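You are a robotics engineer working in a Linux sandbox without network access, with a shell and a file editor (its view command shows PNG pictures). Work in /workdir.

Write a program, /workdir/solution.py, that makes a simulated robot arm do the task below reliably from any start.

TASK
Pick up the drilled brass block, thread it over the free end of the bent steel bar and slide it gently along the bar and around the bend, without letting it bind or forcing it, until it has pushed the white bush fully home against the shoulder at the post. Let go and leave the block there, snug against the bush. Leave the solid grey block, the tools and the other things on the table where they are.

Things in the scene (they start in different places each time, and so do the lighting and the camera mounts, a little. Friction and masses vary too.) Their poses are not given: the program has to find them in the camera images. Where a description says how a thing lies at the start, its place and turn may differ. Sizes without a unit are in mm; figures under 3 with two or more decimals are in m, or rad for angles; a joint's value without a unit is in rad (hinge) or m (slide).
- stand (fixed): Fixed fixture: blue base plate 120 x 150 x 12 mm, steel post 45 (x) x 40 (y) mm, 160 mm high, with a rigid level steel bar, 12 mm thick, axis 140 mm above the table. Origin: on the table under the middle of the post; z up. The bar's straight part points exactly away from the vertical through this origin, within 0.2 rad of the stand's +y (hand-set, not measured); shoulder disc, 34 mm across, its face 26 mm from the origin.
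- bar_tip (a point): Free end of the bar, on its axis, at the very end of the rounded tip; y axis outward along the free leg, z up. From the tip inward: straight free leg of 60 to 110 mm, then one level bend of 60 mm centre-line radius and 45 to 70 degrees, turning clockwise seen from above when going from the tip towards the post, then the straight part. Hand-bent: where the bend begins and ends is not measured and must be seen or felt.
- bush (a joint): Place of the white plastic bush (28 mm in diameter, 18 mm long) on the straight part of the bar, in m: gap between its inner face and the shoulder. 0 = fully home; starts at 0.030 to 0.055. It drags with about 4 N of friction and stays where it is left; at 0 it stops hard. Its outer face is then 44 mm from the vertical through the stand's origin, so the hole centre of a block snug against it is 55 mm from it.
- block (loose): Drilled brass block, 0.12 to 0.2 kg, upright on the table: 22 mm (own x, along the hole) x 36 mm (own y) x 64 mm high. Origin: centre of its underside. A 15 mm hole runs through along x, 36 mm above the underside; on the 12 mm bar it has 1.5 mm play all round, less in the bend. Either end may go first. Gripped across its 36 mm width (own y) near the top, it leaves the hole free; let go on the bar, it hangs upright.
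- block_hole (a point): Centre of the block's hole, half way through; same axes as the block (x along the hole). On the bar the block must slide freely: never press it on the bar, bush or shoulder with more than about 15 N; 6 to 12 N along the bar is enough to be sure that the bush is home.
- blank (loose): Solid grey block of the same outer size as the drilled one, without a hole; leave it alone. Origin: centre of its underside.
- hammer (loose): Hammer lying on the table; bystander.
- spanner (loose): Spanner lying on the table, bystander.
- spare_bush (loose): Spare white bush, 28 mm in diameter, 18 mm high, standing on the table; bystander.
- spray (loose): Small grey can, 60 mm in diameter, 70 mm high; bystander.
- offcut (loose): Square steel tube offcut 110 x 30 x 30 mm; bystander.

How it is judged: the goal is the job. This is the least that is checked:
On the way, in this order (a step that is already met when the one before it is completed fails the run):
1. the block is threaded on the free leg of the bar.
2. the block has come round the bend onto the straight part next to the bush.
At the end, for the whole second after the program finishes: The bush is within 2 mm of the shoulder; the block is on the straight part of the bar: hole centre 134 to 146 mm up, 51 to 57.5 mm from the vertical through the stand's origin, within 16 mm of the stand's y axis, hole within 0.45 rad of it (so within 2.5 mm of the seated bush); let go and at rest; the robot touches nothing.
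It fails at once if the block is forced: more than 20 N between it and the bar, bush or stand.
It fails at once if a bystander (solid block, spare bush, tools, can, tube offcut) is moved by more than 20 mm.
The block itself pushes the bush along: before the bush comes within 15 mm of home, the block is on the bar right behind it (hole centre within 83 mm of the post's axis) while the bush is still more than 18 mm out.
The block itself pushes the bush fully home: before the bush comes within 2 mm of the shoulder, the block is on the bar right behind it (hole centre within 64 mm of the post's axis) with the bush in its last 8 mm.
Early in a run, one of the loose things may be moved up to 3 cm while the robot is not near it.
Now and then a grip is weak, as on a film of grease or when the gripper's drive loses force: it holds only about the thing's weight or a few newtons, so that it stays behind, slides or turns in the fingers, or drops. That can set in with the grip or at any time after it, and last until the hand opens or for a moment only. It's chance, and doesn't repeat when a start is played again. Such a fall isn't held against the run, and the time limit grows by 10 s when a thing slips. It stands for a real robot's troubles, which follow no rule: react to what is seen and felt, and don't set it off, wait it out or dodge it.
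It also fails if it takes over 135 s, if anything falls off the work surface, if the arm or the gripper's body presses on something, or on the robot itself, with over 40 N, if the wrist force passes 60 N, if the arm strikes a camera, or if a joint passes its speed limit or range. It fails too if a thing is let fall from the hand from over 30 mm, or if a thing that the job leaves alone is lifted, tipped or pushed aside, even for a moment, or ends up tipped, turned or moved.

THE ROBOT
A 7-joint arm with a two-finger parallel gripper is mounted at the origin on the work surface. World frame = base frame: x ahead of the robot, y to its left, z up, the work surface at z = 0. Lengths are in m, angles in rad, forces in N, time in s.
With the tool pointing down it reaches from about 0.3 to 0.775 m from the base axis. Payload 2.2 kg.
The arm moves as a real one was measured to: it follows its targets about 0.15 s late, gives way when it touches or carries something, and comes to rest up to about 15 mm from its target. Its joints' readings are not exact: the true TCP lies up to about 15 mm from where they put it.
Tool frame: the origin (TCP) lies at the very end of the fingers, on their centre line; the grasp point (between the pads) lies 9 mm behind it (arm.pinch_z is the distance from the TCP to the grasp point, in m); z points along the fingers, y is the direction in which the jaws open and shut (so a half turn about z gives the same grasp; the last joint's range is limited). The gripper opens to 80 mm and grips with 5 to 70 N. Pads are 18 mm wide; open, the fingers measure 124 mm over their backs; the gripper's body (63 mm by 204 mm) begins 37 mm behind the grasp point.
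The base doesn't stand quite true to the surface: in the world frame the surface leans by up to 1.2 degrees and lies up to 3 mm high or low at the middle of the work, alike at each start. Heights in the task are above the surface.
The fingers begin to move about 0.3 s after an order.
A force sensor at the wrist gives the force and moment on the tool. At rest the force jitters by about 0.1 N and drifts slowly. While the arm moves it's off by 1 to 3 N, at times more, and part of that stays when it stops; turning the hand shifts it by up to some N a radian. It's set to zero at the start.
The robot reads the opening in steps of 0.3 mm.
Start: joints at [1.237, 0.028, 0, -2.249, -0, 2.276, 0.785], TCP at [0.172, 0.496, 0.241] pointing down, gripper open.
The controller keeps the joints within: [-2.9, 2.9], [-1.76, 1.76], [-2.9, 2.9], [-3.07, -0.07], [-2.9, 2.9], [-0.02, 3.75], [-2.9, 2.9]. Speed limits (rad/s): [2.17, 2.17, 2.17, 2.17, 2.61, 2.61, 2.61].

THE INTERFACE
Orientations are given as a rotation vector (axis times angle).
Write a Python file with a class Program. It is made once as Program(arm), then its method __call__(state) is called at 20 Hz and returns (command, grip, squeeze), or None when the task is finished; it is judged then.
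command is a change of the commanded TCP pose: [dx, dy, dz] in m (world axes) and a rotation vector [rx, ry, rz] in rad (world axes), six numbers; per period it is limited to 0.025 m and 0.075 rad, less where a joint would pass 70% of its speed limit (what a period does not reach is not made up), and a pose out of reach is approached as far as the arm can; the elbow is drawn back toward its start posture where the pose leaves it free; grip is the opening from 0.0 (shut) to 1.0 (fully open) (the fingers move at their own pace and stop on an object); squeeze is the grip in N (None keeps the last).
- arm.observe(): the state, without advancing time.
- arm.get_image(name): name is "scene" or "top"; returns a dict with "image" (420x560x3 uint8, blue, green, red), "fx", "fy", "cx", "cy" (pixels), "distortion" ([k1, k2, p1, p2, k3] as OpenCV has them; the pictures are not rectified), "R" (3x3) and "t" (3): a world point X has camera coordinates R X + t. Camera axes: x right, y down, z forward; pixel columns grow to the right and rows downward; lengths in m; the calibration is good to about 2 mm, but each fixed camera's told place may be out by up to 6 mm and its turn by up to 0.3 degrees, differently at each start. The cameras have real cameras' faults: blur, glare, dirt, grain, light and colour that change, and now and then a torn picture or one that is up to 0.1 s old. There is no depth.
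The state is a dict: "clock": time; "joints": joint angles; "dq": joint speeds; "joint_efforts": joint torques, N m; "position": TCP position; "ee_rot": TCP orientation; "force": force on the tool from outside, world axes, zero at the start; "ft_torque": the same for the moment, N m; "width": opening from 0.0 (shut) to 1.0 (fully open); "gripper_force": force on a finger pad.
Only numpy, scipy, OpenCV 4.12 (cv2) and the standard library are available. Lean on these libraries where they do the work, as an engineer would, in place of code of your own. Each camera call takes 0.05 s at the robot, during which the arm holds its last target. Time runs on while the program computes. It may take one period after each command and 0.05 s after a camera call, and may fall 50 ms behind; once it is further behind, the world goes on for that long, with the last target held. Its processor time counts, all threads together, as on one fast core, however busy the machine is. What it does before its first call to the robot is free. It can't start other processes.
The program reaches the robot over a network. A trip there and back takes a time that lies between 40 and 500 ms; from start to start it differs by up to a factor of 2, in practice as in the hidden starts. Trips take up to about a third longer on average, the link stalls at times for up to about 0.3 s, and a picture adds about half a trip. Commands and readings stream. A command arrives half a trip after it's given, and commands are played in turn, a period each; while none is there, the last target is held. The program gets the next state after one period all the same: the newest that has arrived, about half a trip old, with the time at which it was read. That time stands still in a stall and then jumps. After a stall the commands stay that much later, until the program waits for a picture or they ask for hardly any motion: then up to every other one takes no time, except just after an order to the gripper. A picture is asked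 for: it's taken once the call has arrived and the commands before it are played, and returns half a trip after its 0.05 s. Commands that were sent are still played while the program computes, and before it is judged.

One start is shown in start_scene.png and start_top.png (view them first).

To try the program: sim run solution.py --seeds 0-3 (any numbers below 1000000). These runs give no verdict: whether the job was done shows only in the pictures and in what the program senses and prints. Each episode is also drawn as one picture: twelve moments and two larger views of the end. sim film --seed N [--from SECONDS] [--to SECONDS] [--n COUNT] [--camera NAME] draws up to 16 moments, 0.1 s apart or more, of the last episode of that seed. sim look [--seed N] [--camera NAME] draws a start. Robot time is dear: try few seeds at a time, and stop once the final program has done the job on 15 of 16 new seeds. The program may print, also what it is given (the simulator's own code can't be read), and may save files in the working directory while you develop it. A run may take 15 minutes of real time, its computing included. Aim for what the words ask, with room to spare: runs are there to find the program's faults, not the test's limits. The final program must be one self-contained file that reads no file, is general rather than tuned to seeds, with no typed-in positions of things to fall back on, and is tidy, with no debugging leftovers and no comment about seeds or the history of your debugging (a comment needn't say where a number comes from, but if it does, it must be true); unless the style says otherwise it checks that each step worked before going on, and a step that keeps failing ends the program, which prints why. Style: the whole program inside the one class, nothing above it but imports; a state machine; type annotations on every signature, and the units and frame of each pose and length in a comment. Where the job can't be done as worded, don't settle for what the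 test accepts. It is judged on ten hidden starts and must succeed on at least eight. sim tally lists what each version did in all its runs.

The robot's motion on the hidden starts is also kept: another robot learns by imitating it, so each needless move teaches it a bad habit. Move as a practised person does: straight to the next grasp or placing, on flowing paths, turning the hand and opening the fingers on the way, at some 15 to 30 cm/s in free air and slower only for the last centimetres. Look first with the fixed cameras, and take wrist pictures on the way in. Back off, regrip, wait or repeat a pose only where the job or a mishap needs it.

View /workdir/start_scene.png

View /workdir/start_top.png

```bash
cd /workdir; ls -la; sim --help; sim run --help; sim look --help; sim film --help; nproc; python3 -c "import numpy,scipy,cv2;print(numpy.__version__,scipy.__version__,cv2.__version__)"; python3 -c "import matplotlib"
```

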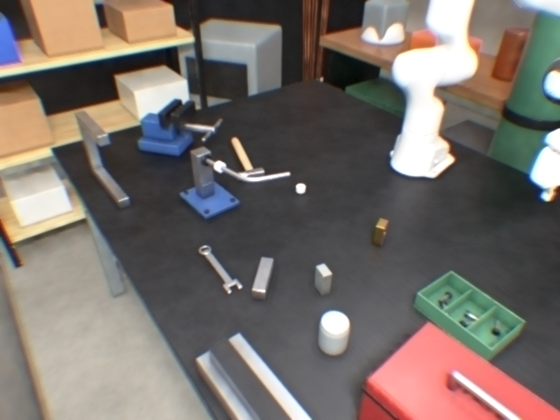

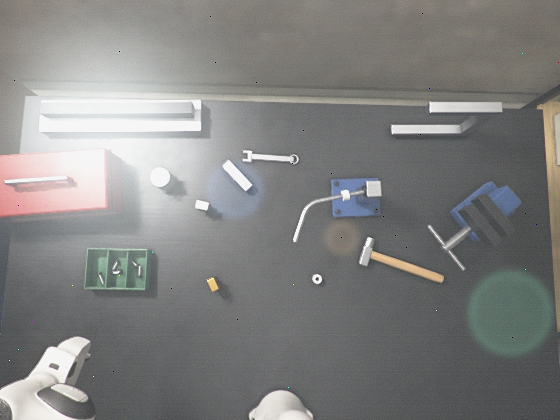

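```text
total 648
drwxr-xr-x  3 agent agent   4096 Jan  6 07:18 .
drwxr-xr-x 23 root  root    4096 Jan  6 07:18 ..
drwxr-xr-x  2 agent agent   4096 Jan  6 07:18 pics
-rw-r--r--  1 agent agent 285532 Jan  1  1970 start_scene.png
-rw-r--r--  1 agent agent 361926 Jan  1  1970 start_top.png
usage: sim [-h] {run,look,film,tally} ...

positional arguments:
  {run,look,film,tally}

options:
  -h, --help            show this help message and exit
usage: sim run [-h] [--seeds SEEDS] [--film] program

positional arguments:
  program

options:
  -h, --help     show this help message and exit
  --seeds SEEDS
  --film
usage: sim look [-h] [--seed SEED] [--camera CAMERA]

options:
  -h, --help       show this help message and exit
  --seed SEED
  --camera CAMERA
usage: sim film [-h] [--seed SEED] [--from START] [--to STOP] [--n N]
                [--camera CAMERA]

options:
  -h, --help       show this help message and exit
  --seed SEED
  --from START
  --to STOP
  --n N
  --camera CAMERA
4
2.3.5 1.16.1 4.12.0
Traceback (most recent call last):
  File "<string>", line 1, in <module>
    import matplotlib
ModuleNotFoundError: No module named 'matplotlib'
```

```bash
cd /workdir; mkdir -p dev data; cat > dev/probe.py <<'E'
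import numpy as np, pickle, time, os
class Program:
    def __init__(s, arm):
        s.arm=arm; s.n=0; s.log=[]
        print([a for a in dir(arm) if not a.startswith('_')], arm.pinch_z)
    def __call__(s, st):
        if s.n==0:
            print(st)
            ims=[]
            for k in range(3):
                for c in ('top','scene'):
                    t=s.arm.observe()['clock']
                    im=s.arm.get_image(c); im['name']=c; ims.append(im)
                    print(c,t,s.arm.observe()['clock'])
            for im in ims[:2]: print({k:v for k,v in im.items() if k!='image'})
            i=0
            while os.path.exists(f'data/p{i}.pkl'): i+=1
            pickle.dump(ims,open(f'data/p{i}.pkl','wb')); print('saved',i)
        s.n+=1
        if s.n>2: return None
        return np.zeros(6),1.0,None
E
time sim run dev/probe.py --seeds 0-3; ls pics data; sim look --seed 1; ls pics
```

```text
seed 0: ran (4.56 s)
  peaks (forces smoothed over 0.04 s; joint_speed as a share of its limit): {'wrist_N': 0.05, 'joint_speed': 0.0}
  printed:
    ['PlanningError', 'get_image', 'observe', 'pinch_z'] 0.0088
    {'clock': 0.0, 'joints': array([ 1.23689424e+00,  3.10762991e-02,  1.10975227e-04, -2.24813800e+00,
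           -2.78976483e-08,  2.27634630e+00,  7.85410676e-01]), 'dq': array([-8.77401211e-04, -2.63611258e-04, -8.30354533e-04, -1.89459352e-04,
            2.05684725e-04,  1.71123339e-03,  4.27238995e-05]), 'joint_efforts': array([ 9.77403820e-02, -3.04310200e+01,  2.13489963e-01,  2.11150163e+01,
            4.59340564e-01,  2.37872493e+00, -2.86310613e-02]), 'position': array([0.17198224, 0.49596097, 0.23963926]), 'ee_rot': array([ 2.55826315,  1.82056376, -0.00367163]), 'force': array([0., 0., 0.]), 'ft_torque': array([-0.00373422, -0.00241543, -0.00561686]), 'gripper_force': 0.0, 'width': 1.0017391304347827}
    top 0.0 0.3583
    scene 0.3583 0.825
    top 0.825 1.3
    scene 1.3 1.8
    top 1.8 2.3333
    scene 2.3333 2.8333
    {'fx': 400.72083333333336, 'fy': 400.72083333333336, 'cx': 279.5, 'cy': 209.5, 'distortion': array([0., 0., 0., 0., 0.]), 'R': array([[-0.00728898, -0.99993601, -0.00865093],
           [-0.98726999,  0.0085707 , -0.15882228],
           [ 0.15888626,  0.00738315, -0.98726929]]), 't': array([0.02774846, 0.62450946, 1.14735797]), 'name': 'top'}
    {'fx': 428.1666666666667, 'fy': 428.1666666666667, 'cx': 274.71666666666664, 'cy': 209.96666666666667, 'distortion': array([0.0083, 0.    , 0.    , 0.    , 0.    ]), 'R': array([[-0.82429279,  0.56611704,  0.00727253],
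           [ 0.34369243,  0.51055725, -0.78816674],
           [-0.44990767, -0.64718065, -0.6154188 ]]), 't': array([ 0.47242716, -0.15041316,  1.47468147]), 'name': 'scene'}
    saved 2
seed 1: ran (3.83 s)
  peaks (forces smoothed over 0.04 s; joint_speed as a share of its limit): {'wrist_N': 0.05, 'joint_speed': 0.0}
  printed:
    ['PlanningError', 'get_image', 'observe', 'pinch_z'] 0.0088
    {'clock': 0.0, 'joints': array([ 1.23690115e+00,  3.10826279e-02,  1.01344461e-04, -2.24814487e+00,
            1.92290897e-06,  2.27636456e+00,  7.85397026e-01]), 'dq': array([-7.53805495e-04,  5.02776079e-05,  7.82191632e-04,  5.41726843e-04,
            3.11780120e-04,  1.06967513e-03,  2.84870435e-04]), 'joint_efforts': array([ 1.05294022e-01, -3.03748138e+01,  2.40510359e-01,  2.11819235e+01,
            5.09408383e-01,  2.40031207e+00, -2.95111001e-02]), 'position': array([0.17198362, 0.49596115, 0.23963456]), 'ee_rot': array([ 2.55825755,  1.8205784 , -0.00366626]), 'force': array([0., 0., 0.]), 'ft_torque': array([ 0.00554278, -0.01268162,  0.00375199]), 'gripper_force': 0.0, 'width': 1.0017391304347827}
    top 0.0 0.2583
    scene 0.2583 0.6583
    top 0.6583 1.05
    scene 1.05 1.4333
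    top 1.4333 1.825
    scene 1.825 2.2
    {'fx': 400.72083333333336, 'fy': 400.72083333333336, 'cx': 279.5, 'cy': 209.5, 'distortion': array([0., 0., 0., 0., 0.]), 'R': array([[-0.01986209, -0.99969681, -0.01455296],
           [-0.9856597 ,  0.02201868, -0.16730252],
           [ 0.16757223,  0.01102129, -0.98579819]]), 't': array([0.0507848 , 0.61992986, 1.16529118]), 'name': 'top'}
    {'fx': 428.1666666666667, 'fy': 428.1666666666667, 'cx': 274.71666666666664, 'cy': 209.96666666666667, 'distortion': array([0.0083, 0.    , 0.    , 0.    , 0.    ]), 'R': array([[-0.81193414,  0.58372543,  0.00525197],
           [ 0.35129333,  0.49577813, -0.79422732],
           [-0.4662145 , -0.64301529, -0.60759804]]), 't': array([ 0.461916  , -0.16407268,  1.44787606]), 'name': 'scene'}
    saved 1
seed 2: ran (4.21 s)
  peaks (forces smoothed over 0.04 s; joint_speed as a share of its limit): {'wrist_N': 0.05, 'joint_speed': 0.0}
  printed:
    ['PlanningError', 'get_image', 'observe', 'pinch_z'] 0.0088
    {'clock': 0.0, 'joints': array([ 1.23691044e+00,  3.10828643e-02,  1.05785999e-04, -2.24813864e+00,
           -5.59044723e-06,  2.27637010e+00,  7.85401628e-01]), 'dq': array([ 4.94680324e-04,  3.87504125e-04,  3.76145278e-04, -8.05640256e-04,
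            2.07442306e-04,  6.38412577e-04,  2.36042721e-05]), 'joint_efforts': array([  0.0967264 , -30.42640474,   0.15650567,  21.11440319,
             0.47473887,   2.38253957,  -0.08942701]), 'position': array([0.17197879, 0.49596677, 0.23963762]), 'ee_rot': array([ 2.55824655,  1.82059757, -0.00364641]), 'force': array([0., 0., 0.]), 'ft_torque': array([ 0.00139593,  0.00728265, -0.00396641]), 'gripper_force': 0.0, 'width': 1.0017391304347827}
    top 0.0 0.3
    scene 0.3 0.775
    top 0.775 1.225
    scene 1.225 1.65
    top 1.65 2.0833
    scene 2.0833 2.525
    {'fx': 400.72083333333336, 'fy': 400.72083333333336, 'cx': 279.5, 'cy': 209.5, 'distortion': array([0., 0., 0., 0., 0.]), 'R': array([[ 0.01426801, -0.99975617,  0.0168529 ],
           [-0.98651345, -0.01682357, -0.16281333],
           [ 0.16305716, -0.01430259, -0.98651295]]), 't': array([0.01384177, 0.62802574, 1.17257613]), 'name': 'top'}
    {'fx': 428.1666666666667, 'fy': 428.1666666666667, 'cx': 274.71666666666664, 'cy': 209.96666666666667, 'distortion': array([0.0083, 0.    , 0.    , 0.    , 0.    ]), 'R': array([[-0.81712198,  0.57604438, -0.02201254],
           [ 0.36220397,  0.48333252, -0.79699308],
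           [-0.448464  , -0.65921359, -0.60358718]]), 't': array([ 0.49186505, -0.16437789,  1.47739937]), 'name': 'scene'}
    saved 0
seed 3: ran (5.73 s)
  peaks (forces smoothed over 0.04 s; joint_speed as a share of its limit): {'wrist_N': 0.05, 'joint_speed': 0.0}
  printed:
    ['PlanningError', 'get_image', 'observe', 'pinch_z'] 0.0088
    {'clock': 0.0, 'joints': array([ 1.23690374e+00,  3.10816217e-02,  9.88885163e-05, -2.24813943e+00,
            1.12173973e-05,  2.27636092e+00,  7.85403806e-01]), 'dq': array([ 5.34950494e-05,  5.54315362e-04, -2.97166334e-04, -6.08849957e-04,
           -2.02042748e-04, -8.61514188e-05, -8.66169420e-05]), 'joint_efforts': array([ 1.53790398e-01, -3.04024027e+01,  1.85850334e-01,  2.10630727e+01,
            4.73277607e-01,  2.41516309e+00, -1.77806144e-02]), 'position': array([0.17198308, 0.49596293, 0.23963713]), 'ee_rot': array([ 2.55827505,  1.82056642, -0.00366903]), 'force': array([0., 0., 0.]), 'ft_torque': array([-0.00368896, -0.00512832, -0.00784209]), 'gripper_force': 0.0, 'width': 1.0017391304347827}
    top 0.0 0.475
    scene 0.475 1.175
    top 1.175 1.8417
    scene 1.8417 2.5417
    top 2.5417 3.2083
    scene 3.2083 3.9
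    {'fx': 400.72083333333336, 'fy': 400.72083333333336, 'cx': 279.5, 'cy': 209.5, 'distortion': array([0., 0., 0., 0., 0.]), 'R': array([[ 0.02336028, -0.9995737 , -0.01751309],
           [-0.99084495, -0.02081923, -0.13338983],
           [ 0.13296836,  0.02046878, -0.9909089 ]]), 't': array([0.03611085, 0.60567308, 1.18901109]), 'name': 'top'}
    {'fx': 428.1666666666667, 'fy': 428.1666666666667, 'cx': 274.71666666666664, 'cy': 209.96666666666667, 'distortion': array([0.0083, 0.    , 0.    , 0.    , 0.    ]), 'R': array([[-0.81798824,  0.5751815 , -0.00784108],
           [ 0.35525718,  0.49441044, -0.79331624],
           [-0.45242411, -0.65170896, -0.60875928]]), 't': array([ 0.49082299, -0.15913894,  1.47030972]), 'name': 'scene'}
    saved 3
seed 0 drawn, picture: /workdir/pics/film_4_0.png
seed 1 drawn, picture: /workdir/pics/film_4_1.png
seed 2 drawn, picture: /workdir/pics/film_4_2.png
seed 3 drawn, picture: /workdir/pics/film_4_3.png
4 run
data:
p0.pkl
p1.pkl
p2.pkl
p3.pkl

pics:
film_4_0.png
film_4_1.png
film_4_2.png
film_4_3.png
picture: /workdir/pics/look_1.png
film_4_0.png
film_4_1.png
film_4_2.png
film_4_3.png
look_1.png

real	0m10.471s
user	0m0.026s
sys	0m0.004s
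```

```bash
cd /workdir; cat > dev/crops.py <<'E'
import pickle,cv2,numpy as np,sys,glob
def proj(c,X):
    return cv2.projectPoints(np.array(X,float).reshape(-1,3),cv2.Rodrigues(c['R'])[0],c['t'],np.array([[c['fx'],0,c['cx']],[0,c['fy'],c['cy']],[0,0,1]]),c['distortion'])[0].reshape(-1,2)
rows=[]
for i in range(4):
    ims=pickle.load(open(f'data/p{i}.pkl','rb'))
    for c in ims[:2]: print(-c['R'].T@c['t'])
    a=cv2.resize(ims[0]['image'][130:330,140:440],None,fx=3,fy=3,interpolation=cv2.INTER_CUBIC)
    b=cv2.resize(ims[1]['image'][110:310,140:440],None,fx=3,fy=3,interpolation=cv2.INTER_CUBIC)
    rows.append(np.hstack([a,b]))
cv2.imwrite('pics/a.png',np.vstack(rows[:2]));cv2.imwrite('pics/b.png',np.vstack(rows[2:]))
E
python3 dev/crops.py
```

View /workdir/pics/a.png

View /workdir/pics/b.png

View /workdir/pics/film_4_0.png

```text
[0.42816141 0.0411749  1.25877922]
[1.1240125  0.77003482 0.77155848]
[0.41677813 0.02427635 1.25319683]
[1.10770381 0.74271798 0.74698968]
[0.43446228 0.01392308 1.23217735]
[1.10458467 0.76373077 0.78556031]
[0.4411837  0.02436749 1.25962471]
[1.12322625 0.75458167 0.77266576]
```

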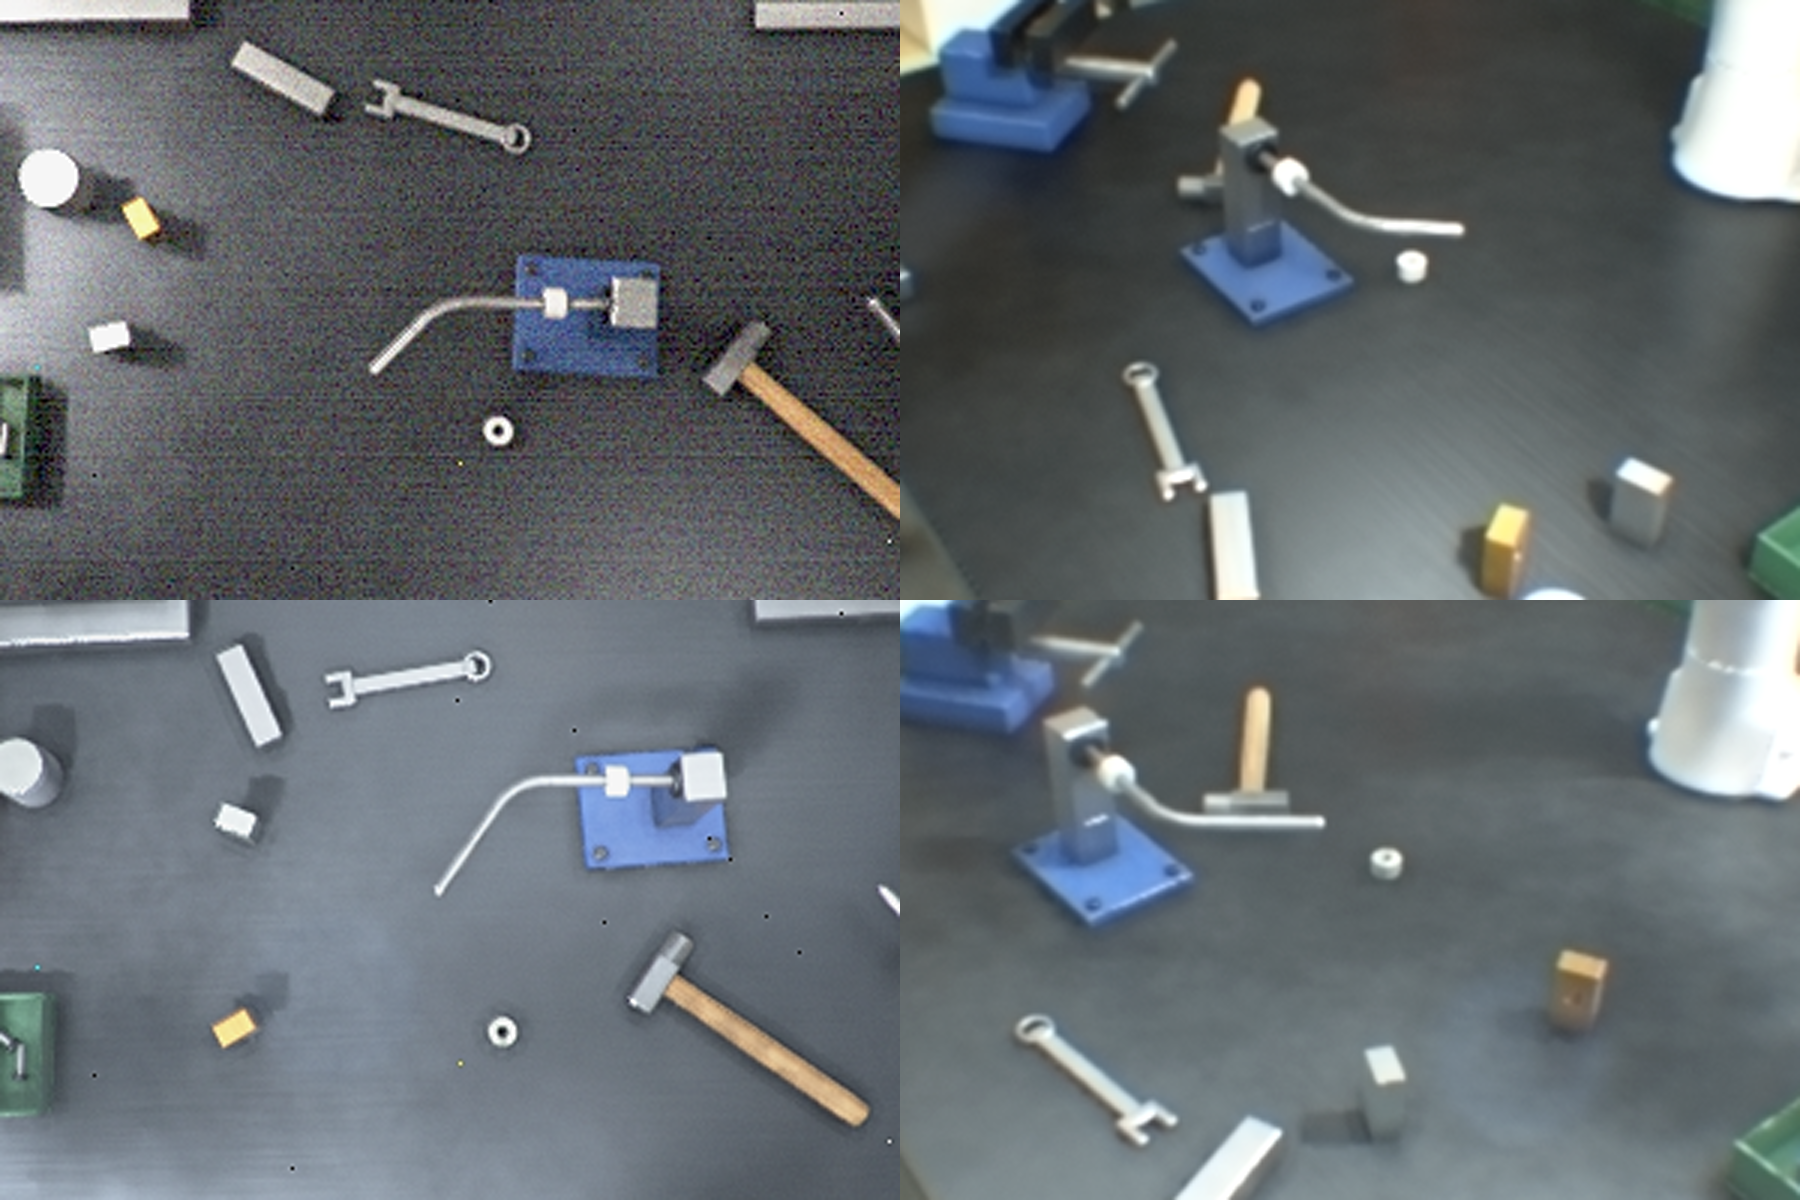

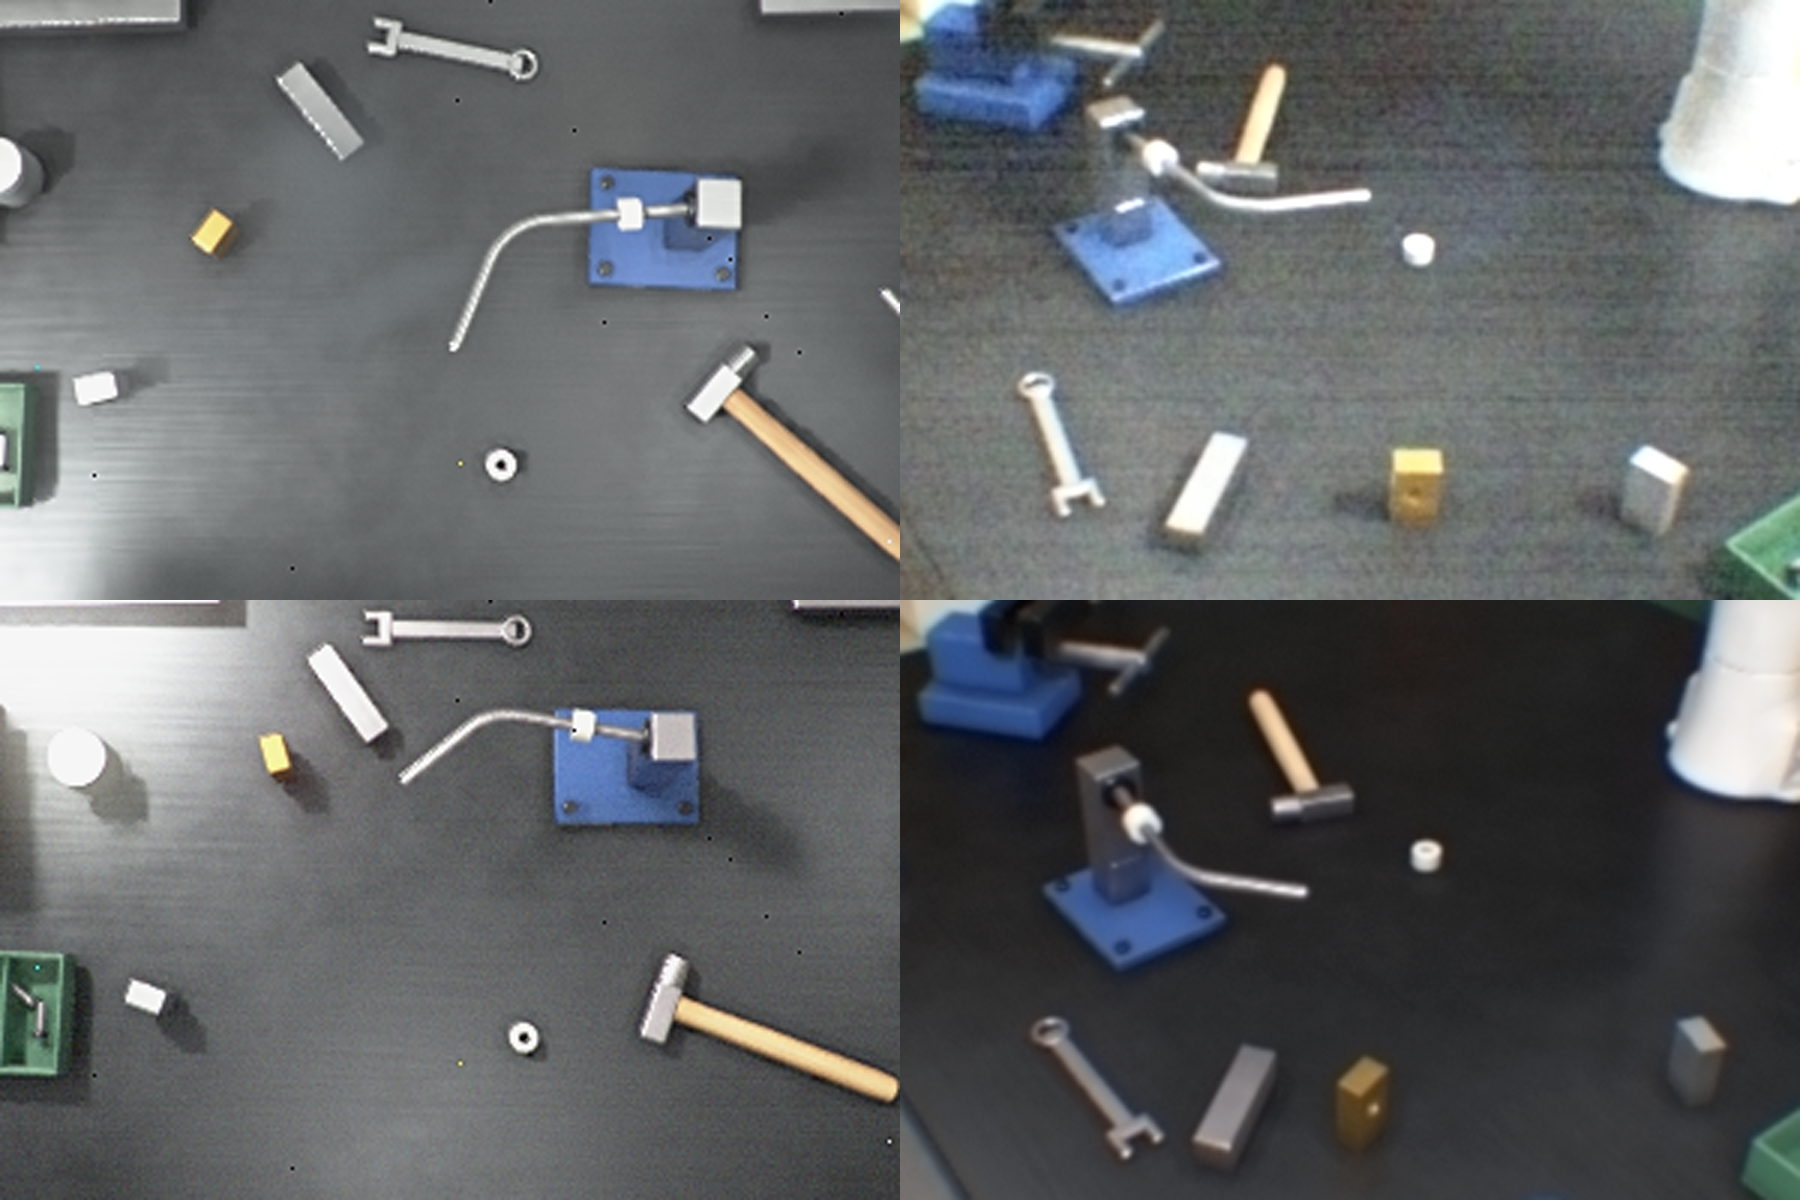

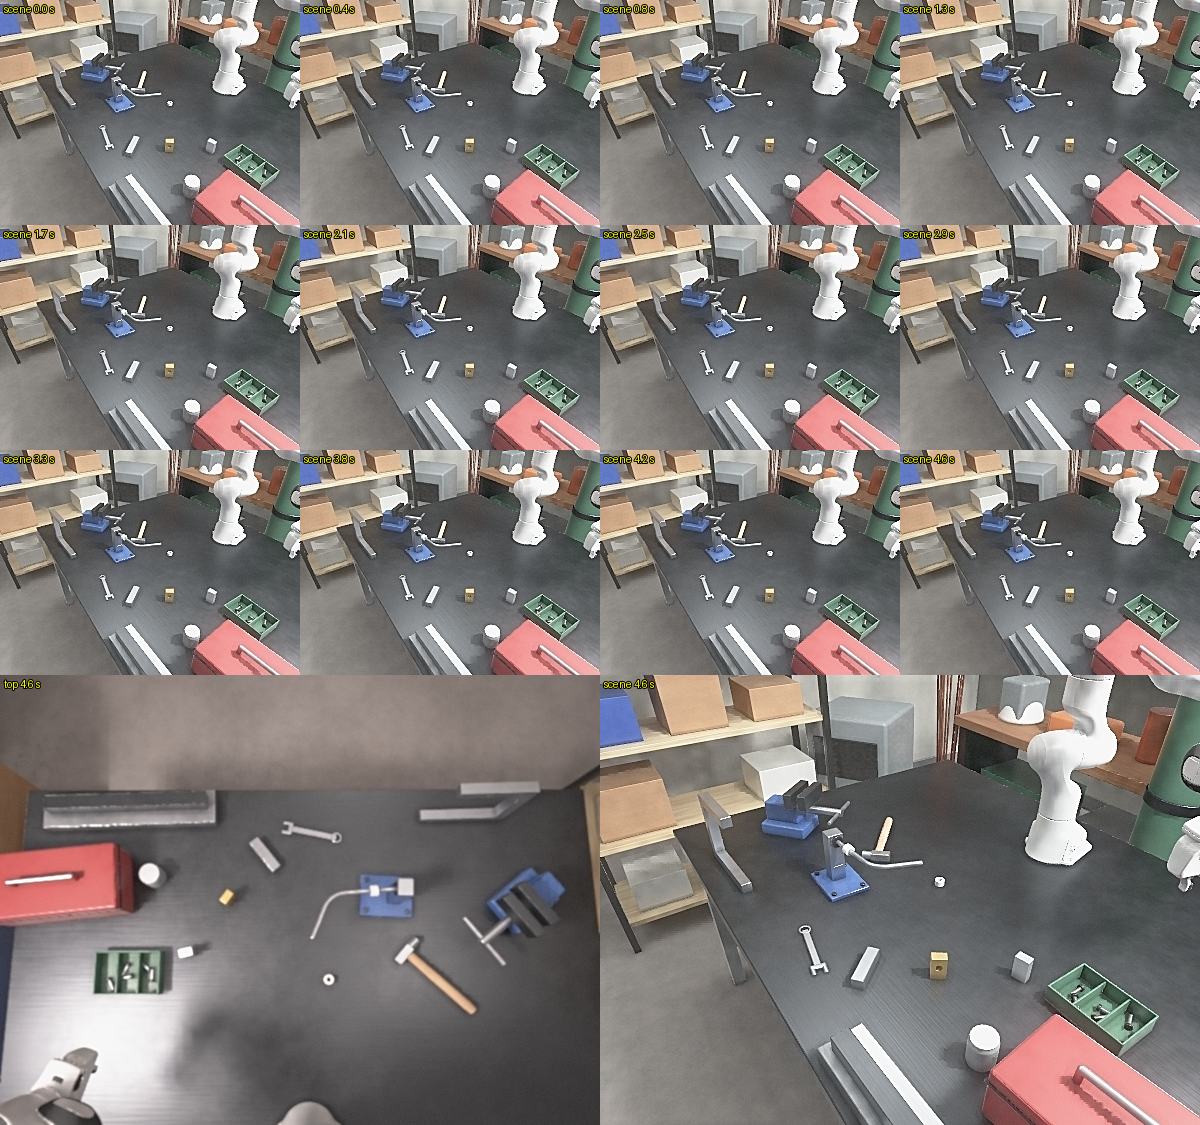

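```bash
cd /workdir; cat > dev/u.py <<'E'
import pickle,cv2,numpy as np,sys,glob
def proj(c,X):
    X=np.asarray(X,float); p=X@c['R'].T+c['t']; u=p[...,:2]/p[...,2:]
    r2=(u**2).sum(-1,keepdims=True); u=u*(1+c['distortion'][0]*r2)
    return u*[c['fx'],c['fy']]+[c['cx'],c['cy']]
def ortho(c,z,x0=.35,x1=.75,y0=-.35,y1=.35,s=.001):
    xs=np.arange(x1,x0,-s); ys=np.arange(y1,y0,-s)
    X=np.stack(np.meshgrid(xs,ys,indexing='ij'),-1); X=np.dstack([X,np.full(X.shape[:2],z)])
    m=proj(c,X).astype(np.float32)
    return cv2.remap(c['image'],m[...,0],m[...,1],cv2.INTER_CUBIC)
E
cat > dev/o.py <<'E'
from u import *
rows=[]
for i in range(4):
    ims=pickle.load(open(f'data/p{i}.pkl','rb'))
    r=[]
    for z in (0.14,0.012):
        a=ortho(ims[0],z,y1=.15);b=ortho(ims[1],z,y1=.15)
        r+= [a,cv2.addWeighted(a,.5,b,.5,0)]
    rows.append(np.hstack(r))
cv2.imwrite('pics/a.png',np.vstack(rows))
E
python3 dev/o.py
```

View /workdir/pics/a.png

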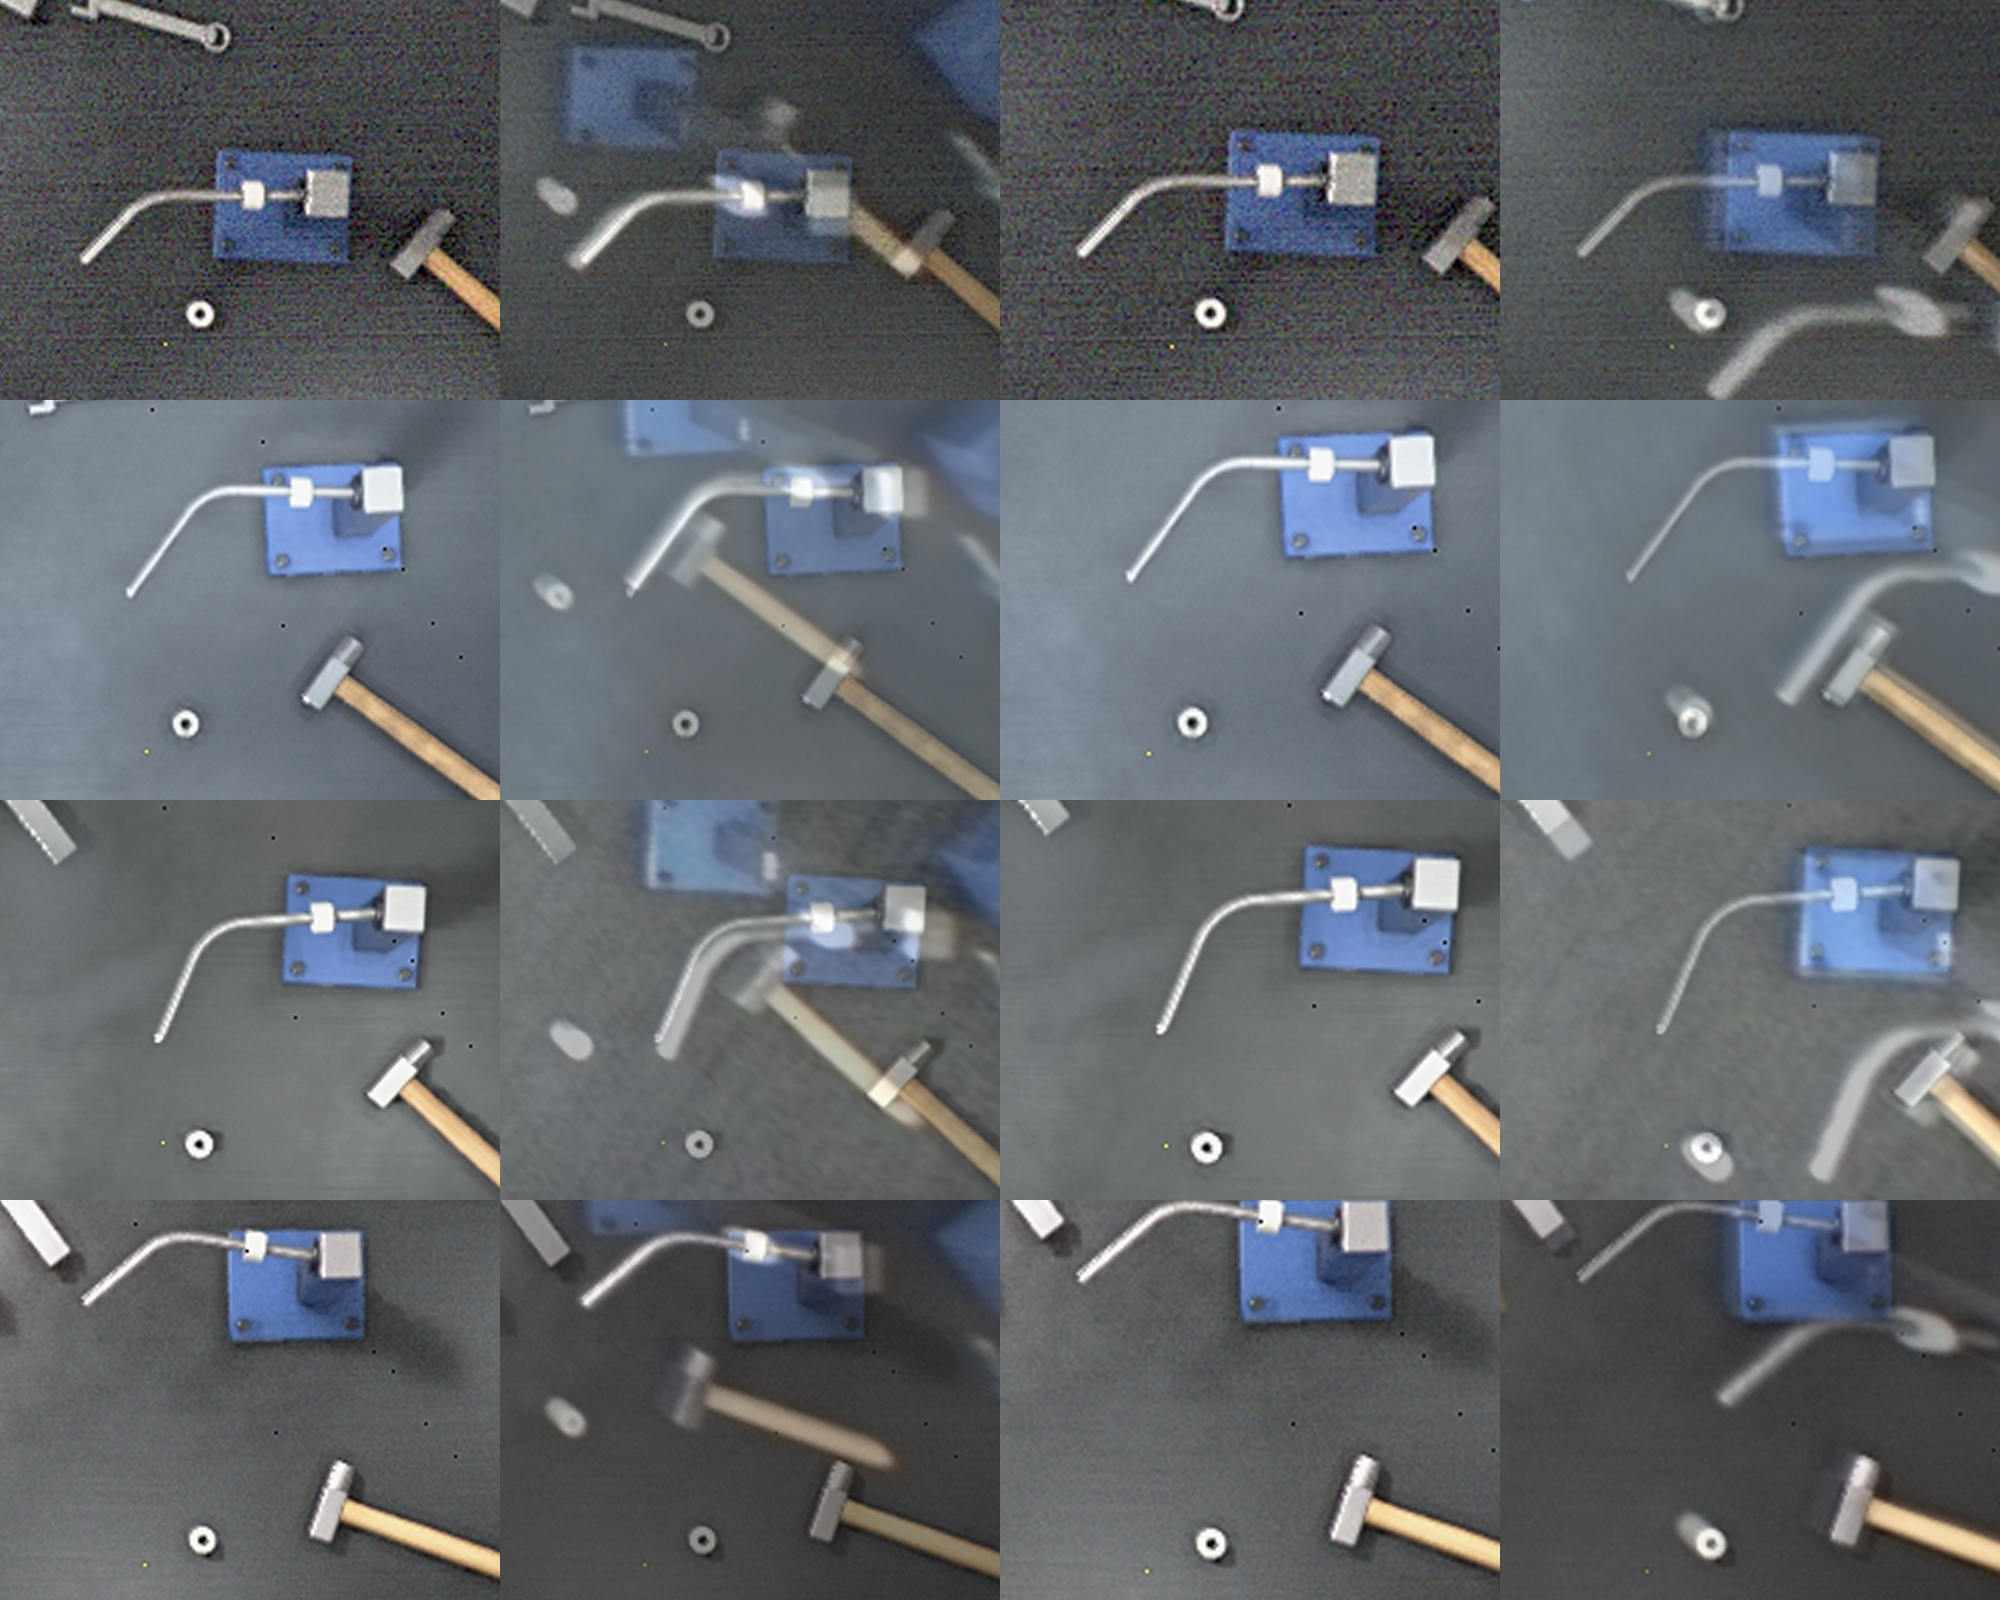

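```bash
cd /workdir; cat > dev/exp1.py <<'E'
import numpy as np, pickle, os, cv2
from scipy.spatial.transform import Rotation as Ro
def down(yaw): return Ro.from_euler('z',yaw)*Ro.from_euler('x',np.pi)
class Program:
    def __init__(s, arm):
        s.arm=arm; s.log=[]; s.ims=[]; s.g=s.run(); s.grip=1.0; s.tag=''
        st=arm.observe(); s.p=st['position'].copy(); s.r=Ro.from_rotvec(st['ee_rot'])
    def __call__(s, st):
        s.st=st
        try: p,r=next(s.g)
        except StopIteration:
            k='%04d'%(abs(s.ims[0]['t'][0])*1e4)
            pickle.dump((s.log,s.ims),open(f'data/e1_{k}.pkl','wb')); print(k); return None
        c=np.r_[p-s.p,(r*s.r.inv()).as_rotvec()]; s.p=np.array(p); s.r=r
        s.log.append(dict(st,cp=s.p.copy(),cr=r.as_rotvec(),tag=s.tag))
        return c,s.grip,40
    def move(s,p,r,T):
        p0,r0=s.p.copy(),s.r; dr=(r*r0.inv()).as_rotvec(); n=int(T*20)
        for i in range(1,n+1):
            u=i/n; u=u*u*(3-2*u)
            yield p0+(np.array(p)-p0)*u, Ro.from_rotvec(dr*u)*r0
    def lin(s,d,T,dy=0):
        n=int(T*20)
        for i in range(n): yield s.p+np.array(d)/n, Ro.from_euler('z',dy/n)*s.r
    def wait(s,T):
        for i in range(int(T*20)): yield s.p,s.r
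    def pic(s):
        for c in ('top','scene'):
            im=s.arm.get_image(c); im['name']=c; im['st']=s.arm.observe(); s.ims.append(im)
        st=s.arm.observe()
        print(np.round(st['position'],4),np.round((st['position']-s.p)*1e3,1),np.round(np.degrees((Ro.from_rotvec(st['ee_rot'])*s.r.inv()).as_rotvec()),2),np.round(st['force'],2),np.round(st['ft_torque'],3))
    def run(s):
        s.pic()
        for p,y in [((.5,.22,.13),1.2),((.5,.22,.13),0),((.6,.2,.13),-.8),((.45,.1,.18),-.6),((.55,-.0,.2),-1.5),((.4,.15,.12),-.6)]:
            s.tag='move'
            yield from s.move(p,down(y),2.0); yield from s.wait(.8); s.pic()
        s.tag='slow'
        for d in np.eye(3):
            yield from s.lin(d*.025,2); yield from s.wait(.5); yield from s.lin(-d*.025,2); yield from s.wait(.5)
        yield from s.lin(np.zeros(3),2,.2); yield from s.wait(.5); yield from s.lin(np.zeros(3),2,-.2); yield from s.wait(.5)
        s.grip=0; s.tag='press'
        yield from s.move((.33,.1,.04),down(-.6),1.5); yield from s.wait(.8); s.pic()
        f0=s.st['force'].copy()
        while s.st['force'][2]-f0[2]<12 and s.p[2]>-.05: yield s.p+[0,0,-.0004],s.r
        yield from s.wait(.5); s.pic()
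        yield from s.lin([0,0,.03],3)
E
sim run dev/exp1.py --seeds 0-2
```

```text
seed 0: ran (59.56 s)
  peaks (forces smoothed over 0.04 s; joint_speed as a share of its limit): {'wrist_N': 18.58, 'joint_speed': 0.34}
  printed:
    [0.172  0.496  0.2396] [ 0. -0. -0.] [ 0.  0. -0.] [-0.08 -0.02 -0.06] [-0.009  0.002 -0.   ]
    [0.4965 0.2196 0.1293] [-3.5 -0.4 -0.7] [-0.07  0.64 -0.54] [-0.01  0.18 -0.12] [-0.025 -0.017 -0.008]
    [0.4965 0.2194 0.1289] [-3.5 -0.6 -1.1] [0.11 0.77 0.94] [ 0.58 -0.31 -0.04] [ 0.005 -0.054  0.003]
    [0.5992 0.2004 0.1287] [-0.8  0.4 -1.3] [ 0.44 -1.02  1.03] [ 0.3  -0.75 -0.09] [-0.04  -0.034 -0.014]
    [0.4504 0.1017 0.1782] [ 0.4  1.7 -1.8] [-0.21  1.42 -1.07] [ 0.43 -0.73 -0.05] [-0.007 -0.093 -0.018]
    [ 0.5489 -0.0016  0.1987] [-1.1 -1.6 -1.3] [-0.72 -1.    1.48] [-0.01 -0.98  0.1 ] [-0.03  -0.024 -0.01 ]
    [0.4006 0.1514 0.1167] [ 0.6  1.4 -3.3] [-0.33  1.43 -1.1 ] [ 0.43 -0.71  0.01] [ 0.009 -0.086 -0.007]
    [0.3279 0.1021 0.0404] [-2.1  2.1  0.4] [-0.51  1.03 -0.67] [ 0.31 -0.55  0.11] [ 0.022 -0.061  0.003]
    [0.3257 0.1001 0.0011] [-4.3  0.1 12.7] [-0.45  0.46 -0.6 ] [-5.98 -1.73 17.48] [-0.064  1.292  0.03 ]
    0277
seed 1: ran (57.54 s)
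  peaks (forces smoothed over 0.04 s; joint_speed as a share of its limit): {'wrist_N': 16.91, 'joint_speed': 0.34}
  printed:
    [0.172  0.496  0.2396] [0. 0. 0.] [ 0.  0. -0.] [ 0.05  0.01 -0.12] [ 0.006 -0.004 -0.008]
    [0.4964 0.2196 0.1293] [-3.6 -0.4 -0.7] [-0.07  0.64 -0.53] [-0.    0.12 -0.18] [-0.01   0.008  0.003]
    [0.4965 0.2194 0.1289] [-3.5 -0.6 -1.1] [0.11 0.77 0.94] [-0.45 -0.01  0.1 ] [-0.01  -0.038 -0.017]
    [0.5992 0.2004 0.1287] [-0.8  0.4 -1.3] [ 0.44 -1.02  1.03] [-0.37  0.27 -0.04] [ 0.016 -0.001  0.001]
    [0.4504 0.1017 0.1782] [ 0.4  1.7 -1.8] [-0.21  1.42 -1.07] [-0.45  0.31 -0.02] [ 0.019 -0.046  0.007]
    [ 0.5489 -0.0016  0.1987] [-1.1 -1.6 -1.3] [-0.72 -1.    1.48] [-0.58  0.53 -0.06] [ 0.032 -0.02  -0.022]
    [0.4006 0.1514 0.1167] [ 0.6  1.4 -3.3] [-0.33  1.43 -1.1 ] [-0.4   0.15  0.07] [ 0.032 -0.083  0.006]
    [0.328  0.1021 0.0404] [-2.   2.1  0.4] [-0.51  1.03 -0.67] [-0.57  0.12  0.13] [ 0.043 -0.059 -0.014]
    [0.3257 0.1002 0.0011] [-4.3  0.2 11.5] [-0.47  0.55 -0.61] [-6.5  -0.88 16.15] [-0.079  1.207  0.026]
    0507
seed 2: ran (59.06 s)
  peaks (forces smoothed over 0.04 s; joint_speed as a share of its limit): {'wrist_N': 17.47, 'joint_speed': 0.34}
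  printed:
    [0.172  0.496  0.2396] [ 0. -0.  0.] [ 0.  0. -0.] [-0.03 -0.06  0.01] [-0.013 -0.003 -0.011]
    [0.4965 0.2196 0.1293] [-3.5 -0.4 -0.7] [-0.07  0.64 -0.53] [ 0.1  -0.11  0.17] [-0.015 -0.001  0.004]
    [0.4965 0.2194 0.1289] [-3.5 -0.6 -1.1] [0.11 0.77 0.94] [-0.18 -0.14 -0.08] [ 0.013 -0.052 -0.018]
    [0.5992 0.2004 0.1287] [-0.8  0.4 -1.3] [ 0.44 -1.01  1.03] [-0.19 -0.19  0.05] [-0.006 -0.013  0.005]
    [0.4504 0.1017 0.1782] [ 0.4  1.7 -1.8] [-0.21  1.42 -1.07] [-0.23 -0.07  0.07] [ 0.021 -0.066 -0.014]
    [ 0.5489 -0.0016  0.1987] [-1.1 -1.6 -1.3] [-0.72 -1.    1.48] [-0.33  0.11 -0.01] [ 0.009 -0.019  0.006]
    [0.4006 0.1514 0.1167] [ 0.6  1.4 -3.3] [-0.33  1.43 -1.1 ] [-0.29 -0.21  0.07] [ 0.019 -0.079 -0.004]
    [0.328  0.1021 0.0404] [-2.   2.1  0.4] [-0.51  1.03 -0.67] [-0.19 -0.07 -0.09] [ 0.037 -0.043  0.001]
    [0.3257 0.1001 0.0011] [-4.3  0.1 11.9] [-0.46  0.52 -0.6 ] [-6.29 -0.9  16.2 ] [-0.052  1.231  0.036]
    0138
seed 0 drawn, picture: /workdir/pics/film_7_0.png
seed 1 drawn, picture: /workdir/pics/film_7_1.png
seed 2 drawn, picture: /workdir/pics/film_7_2.png
3 run
```

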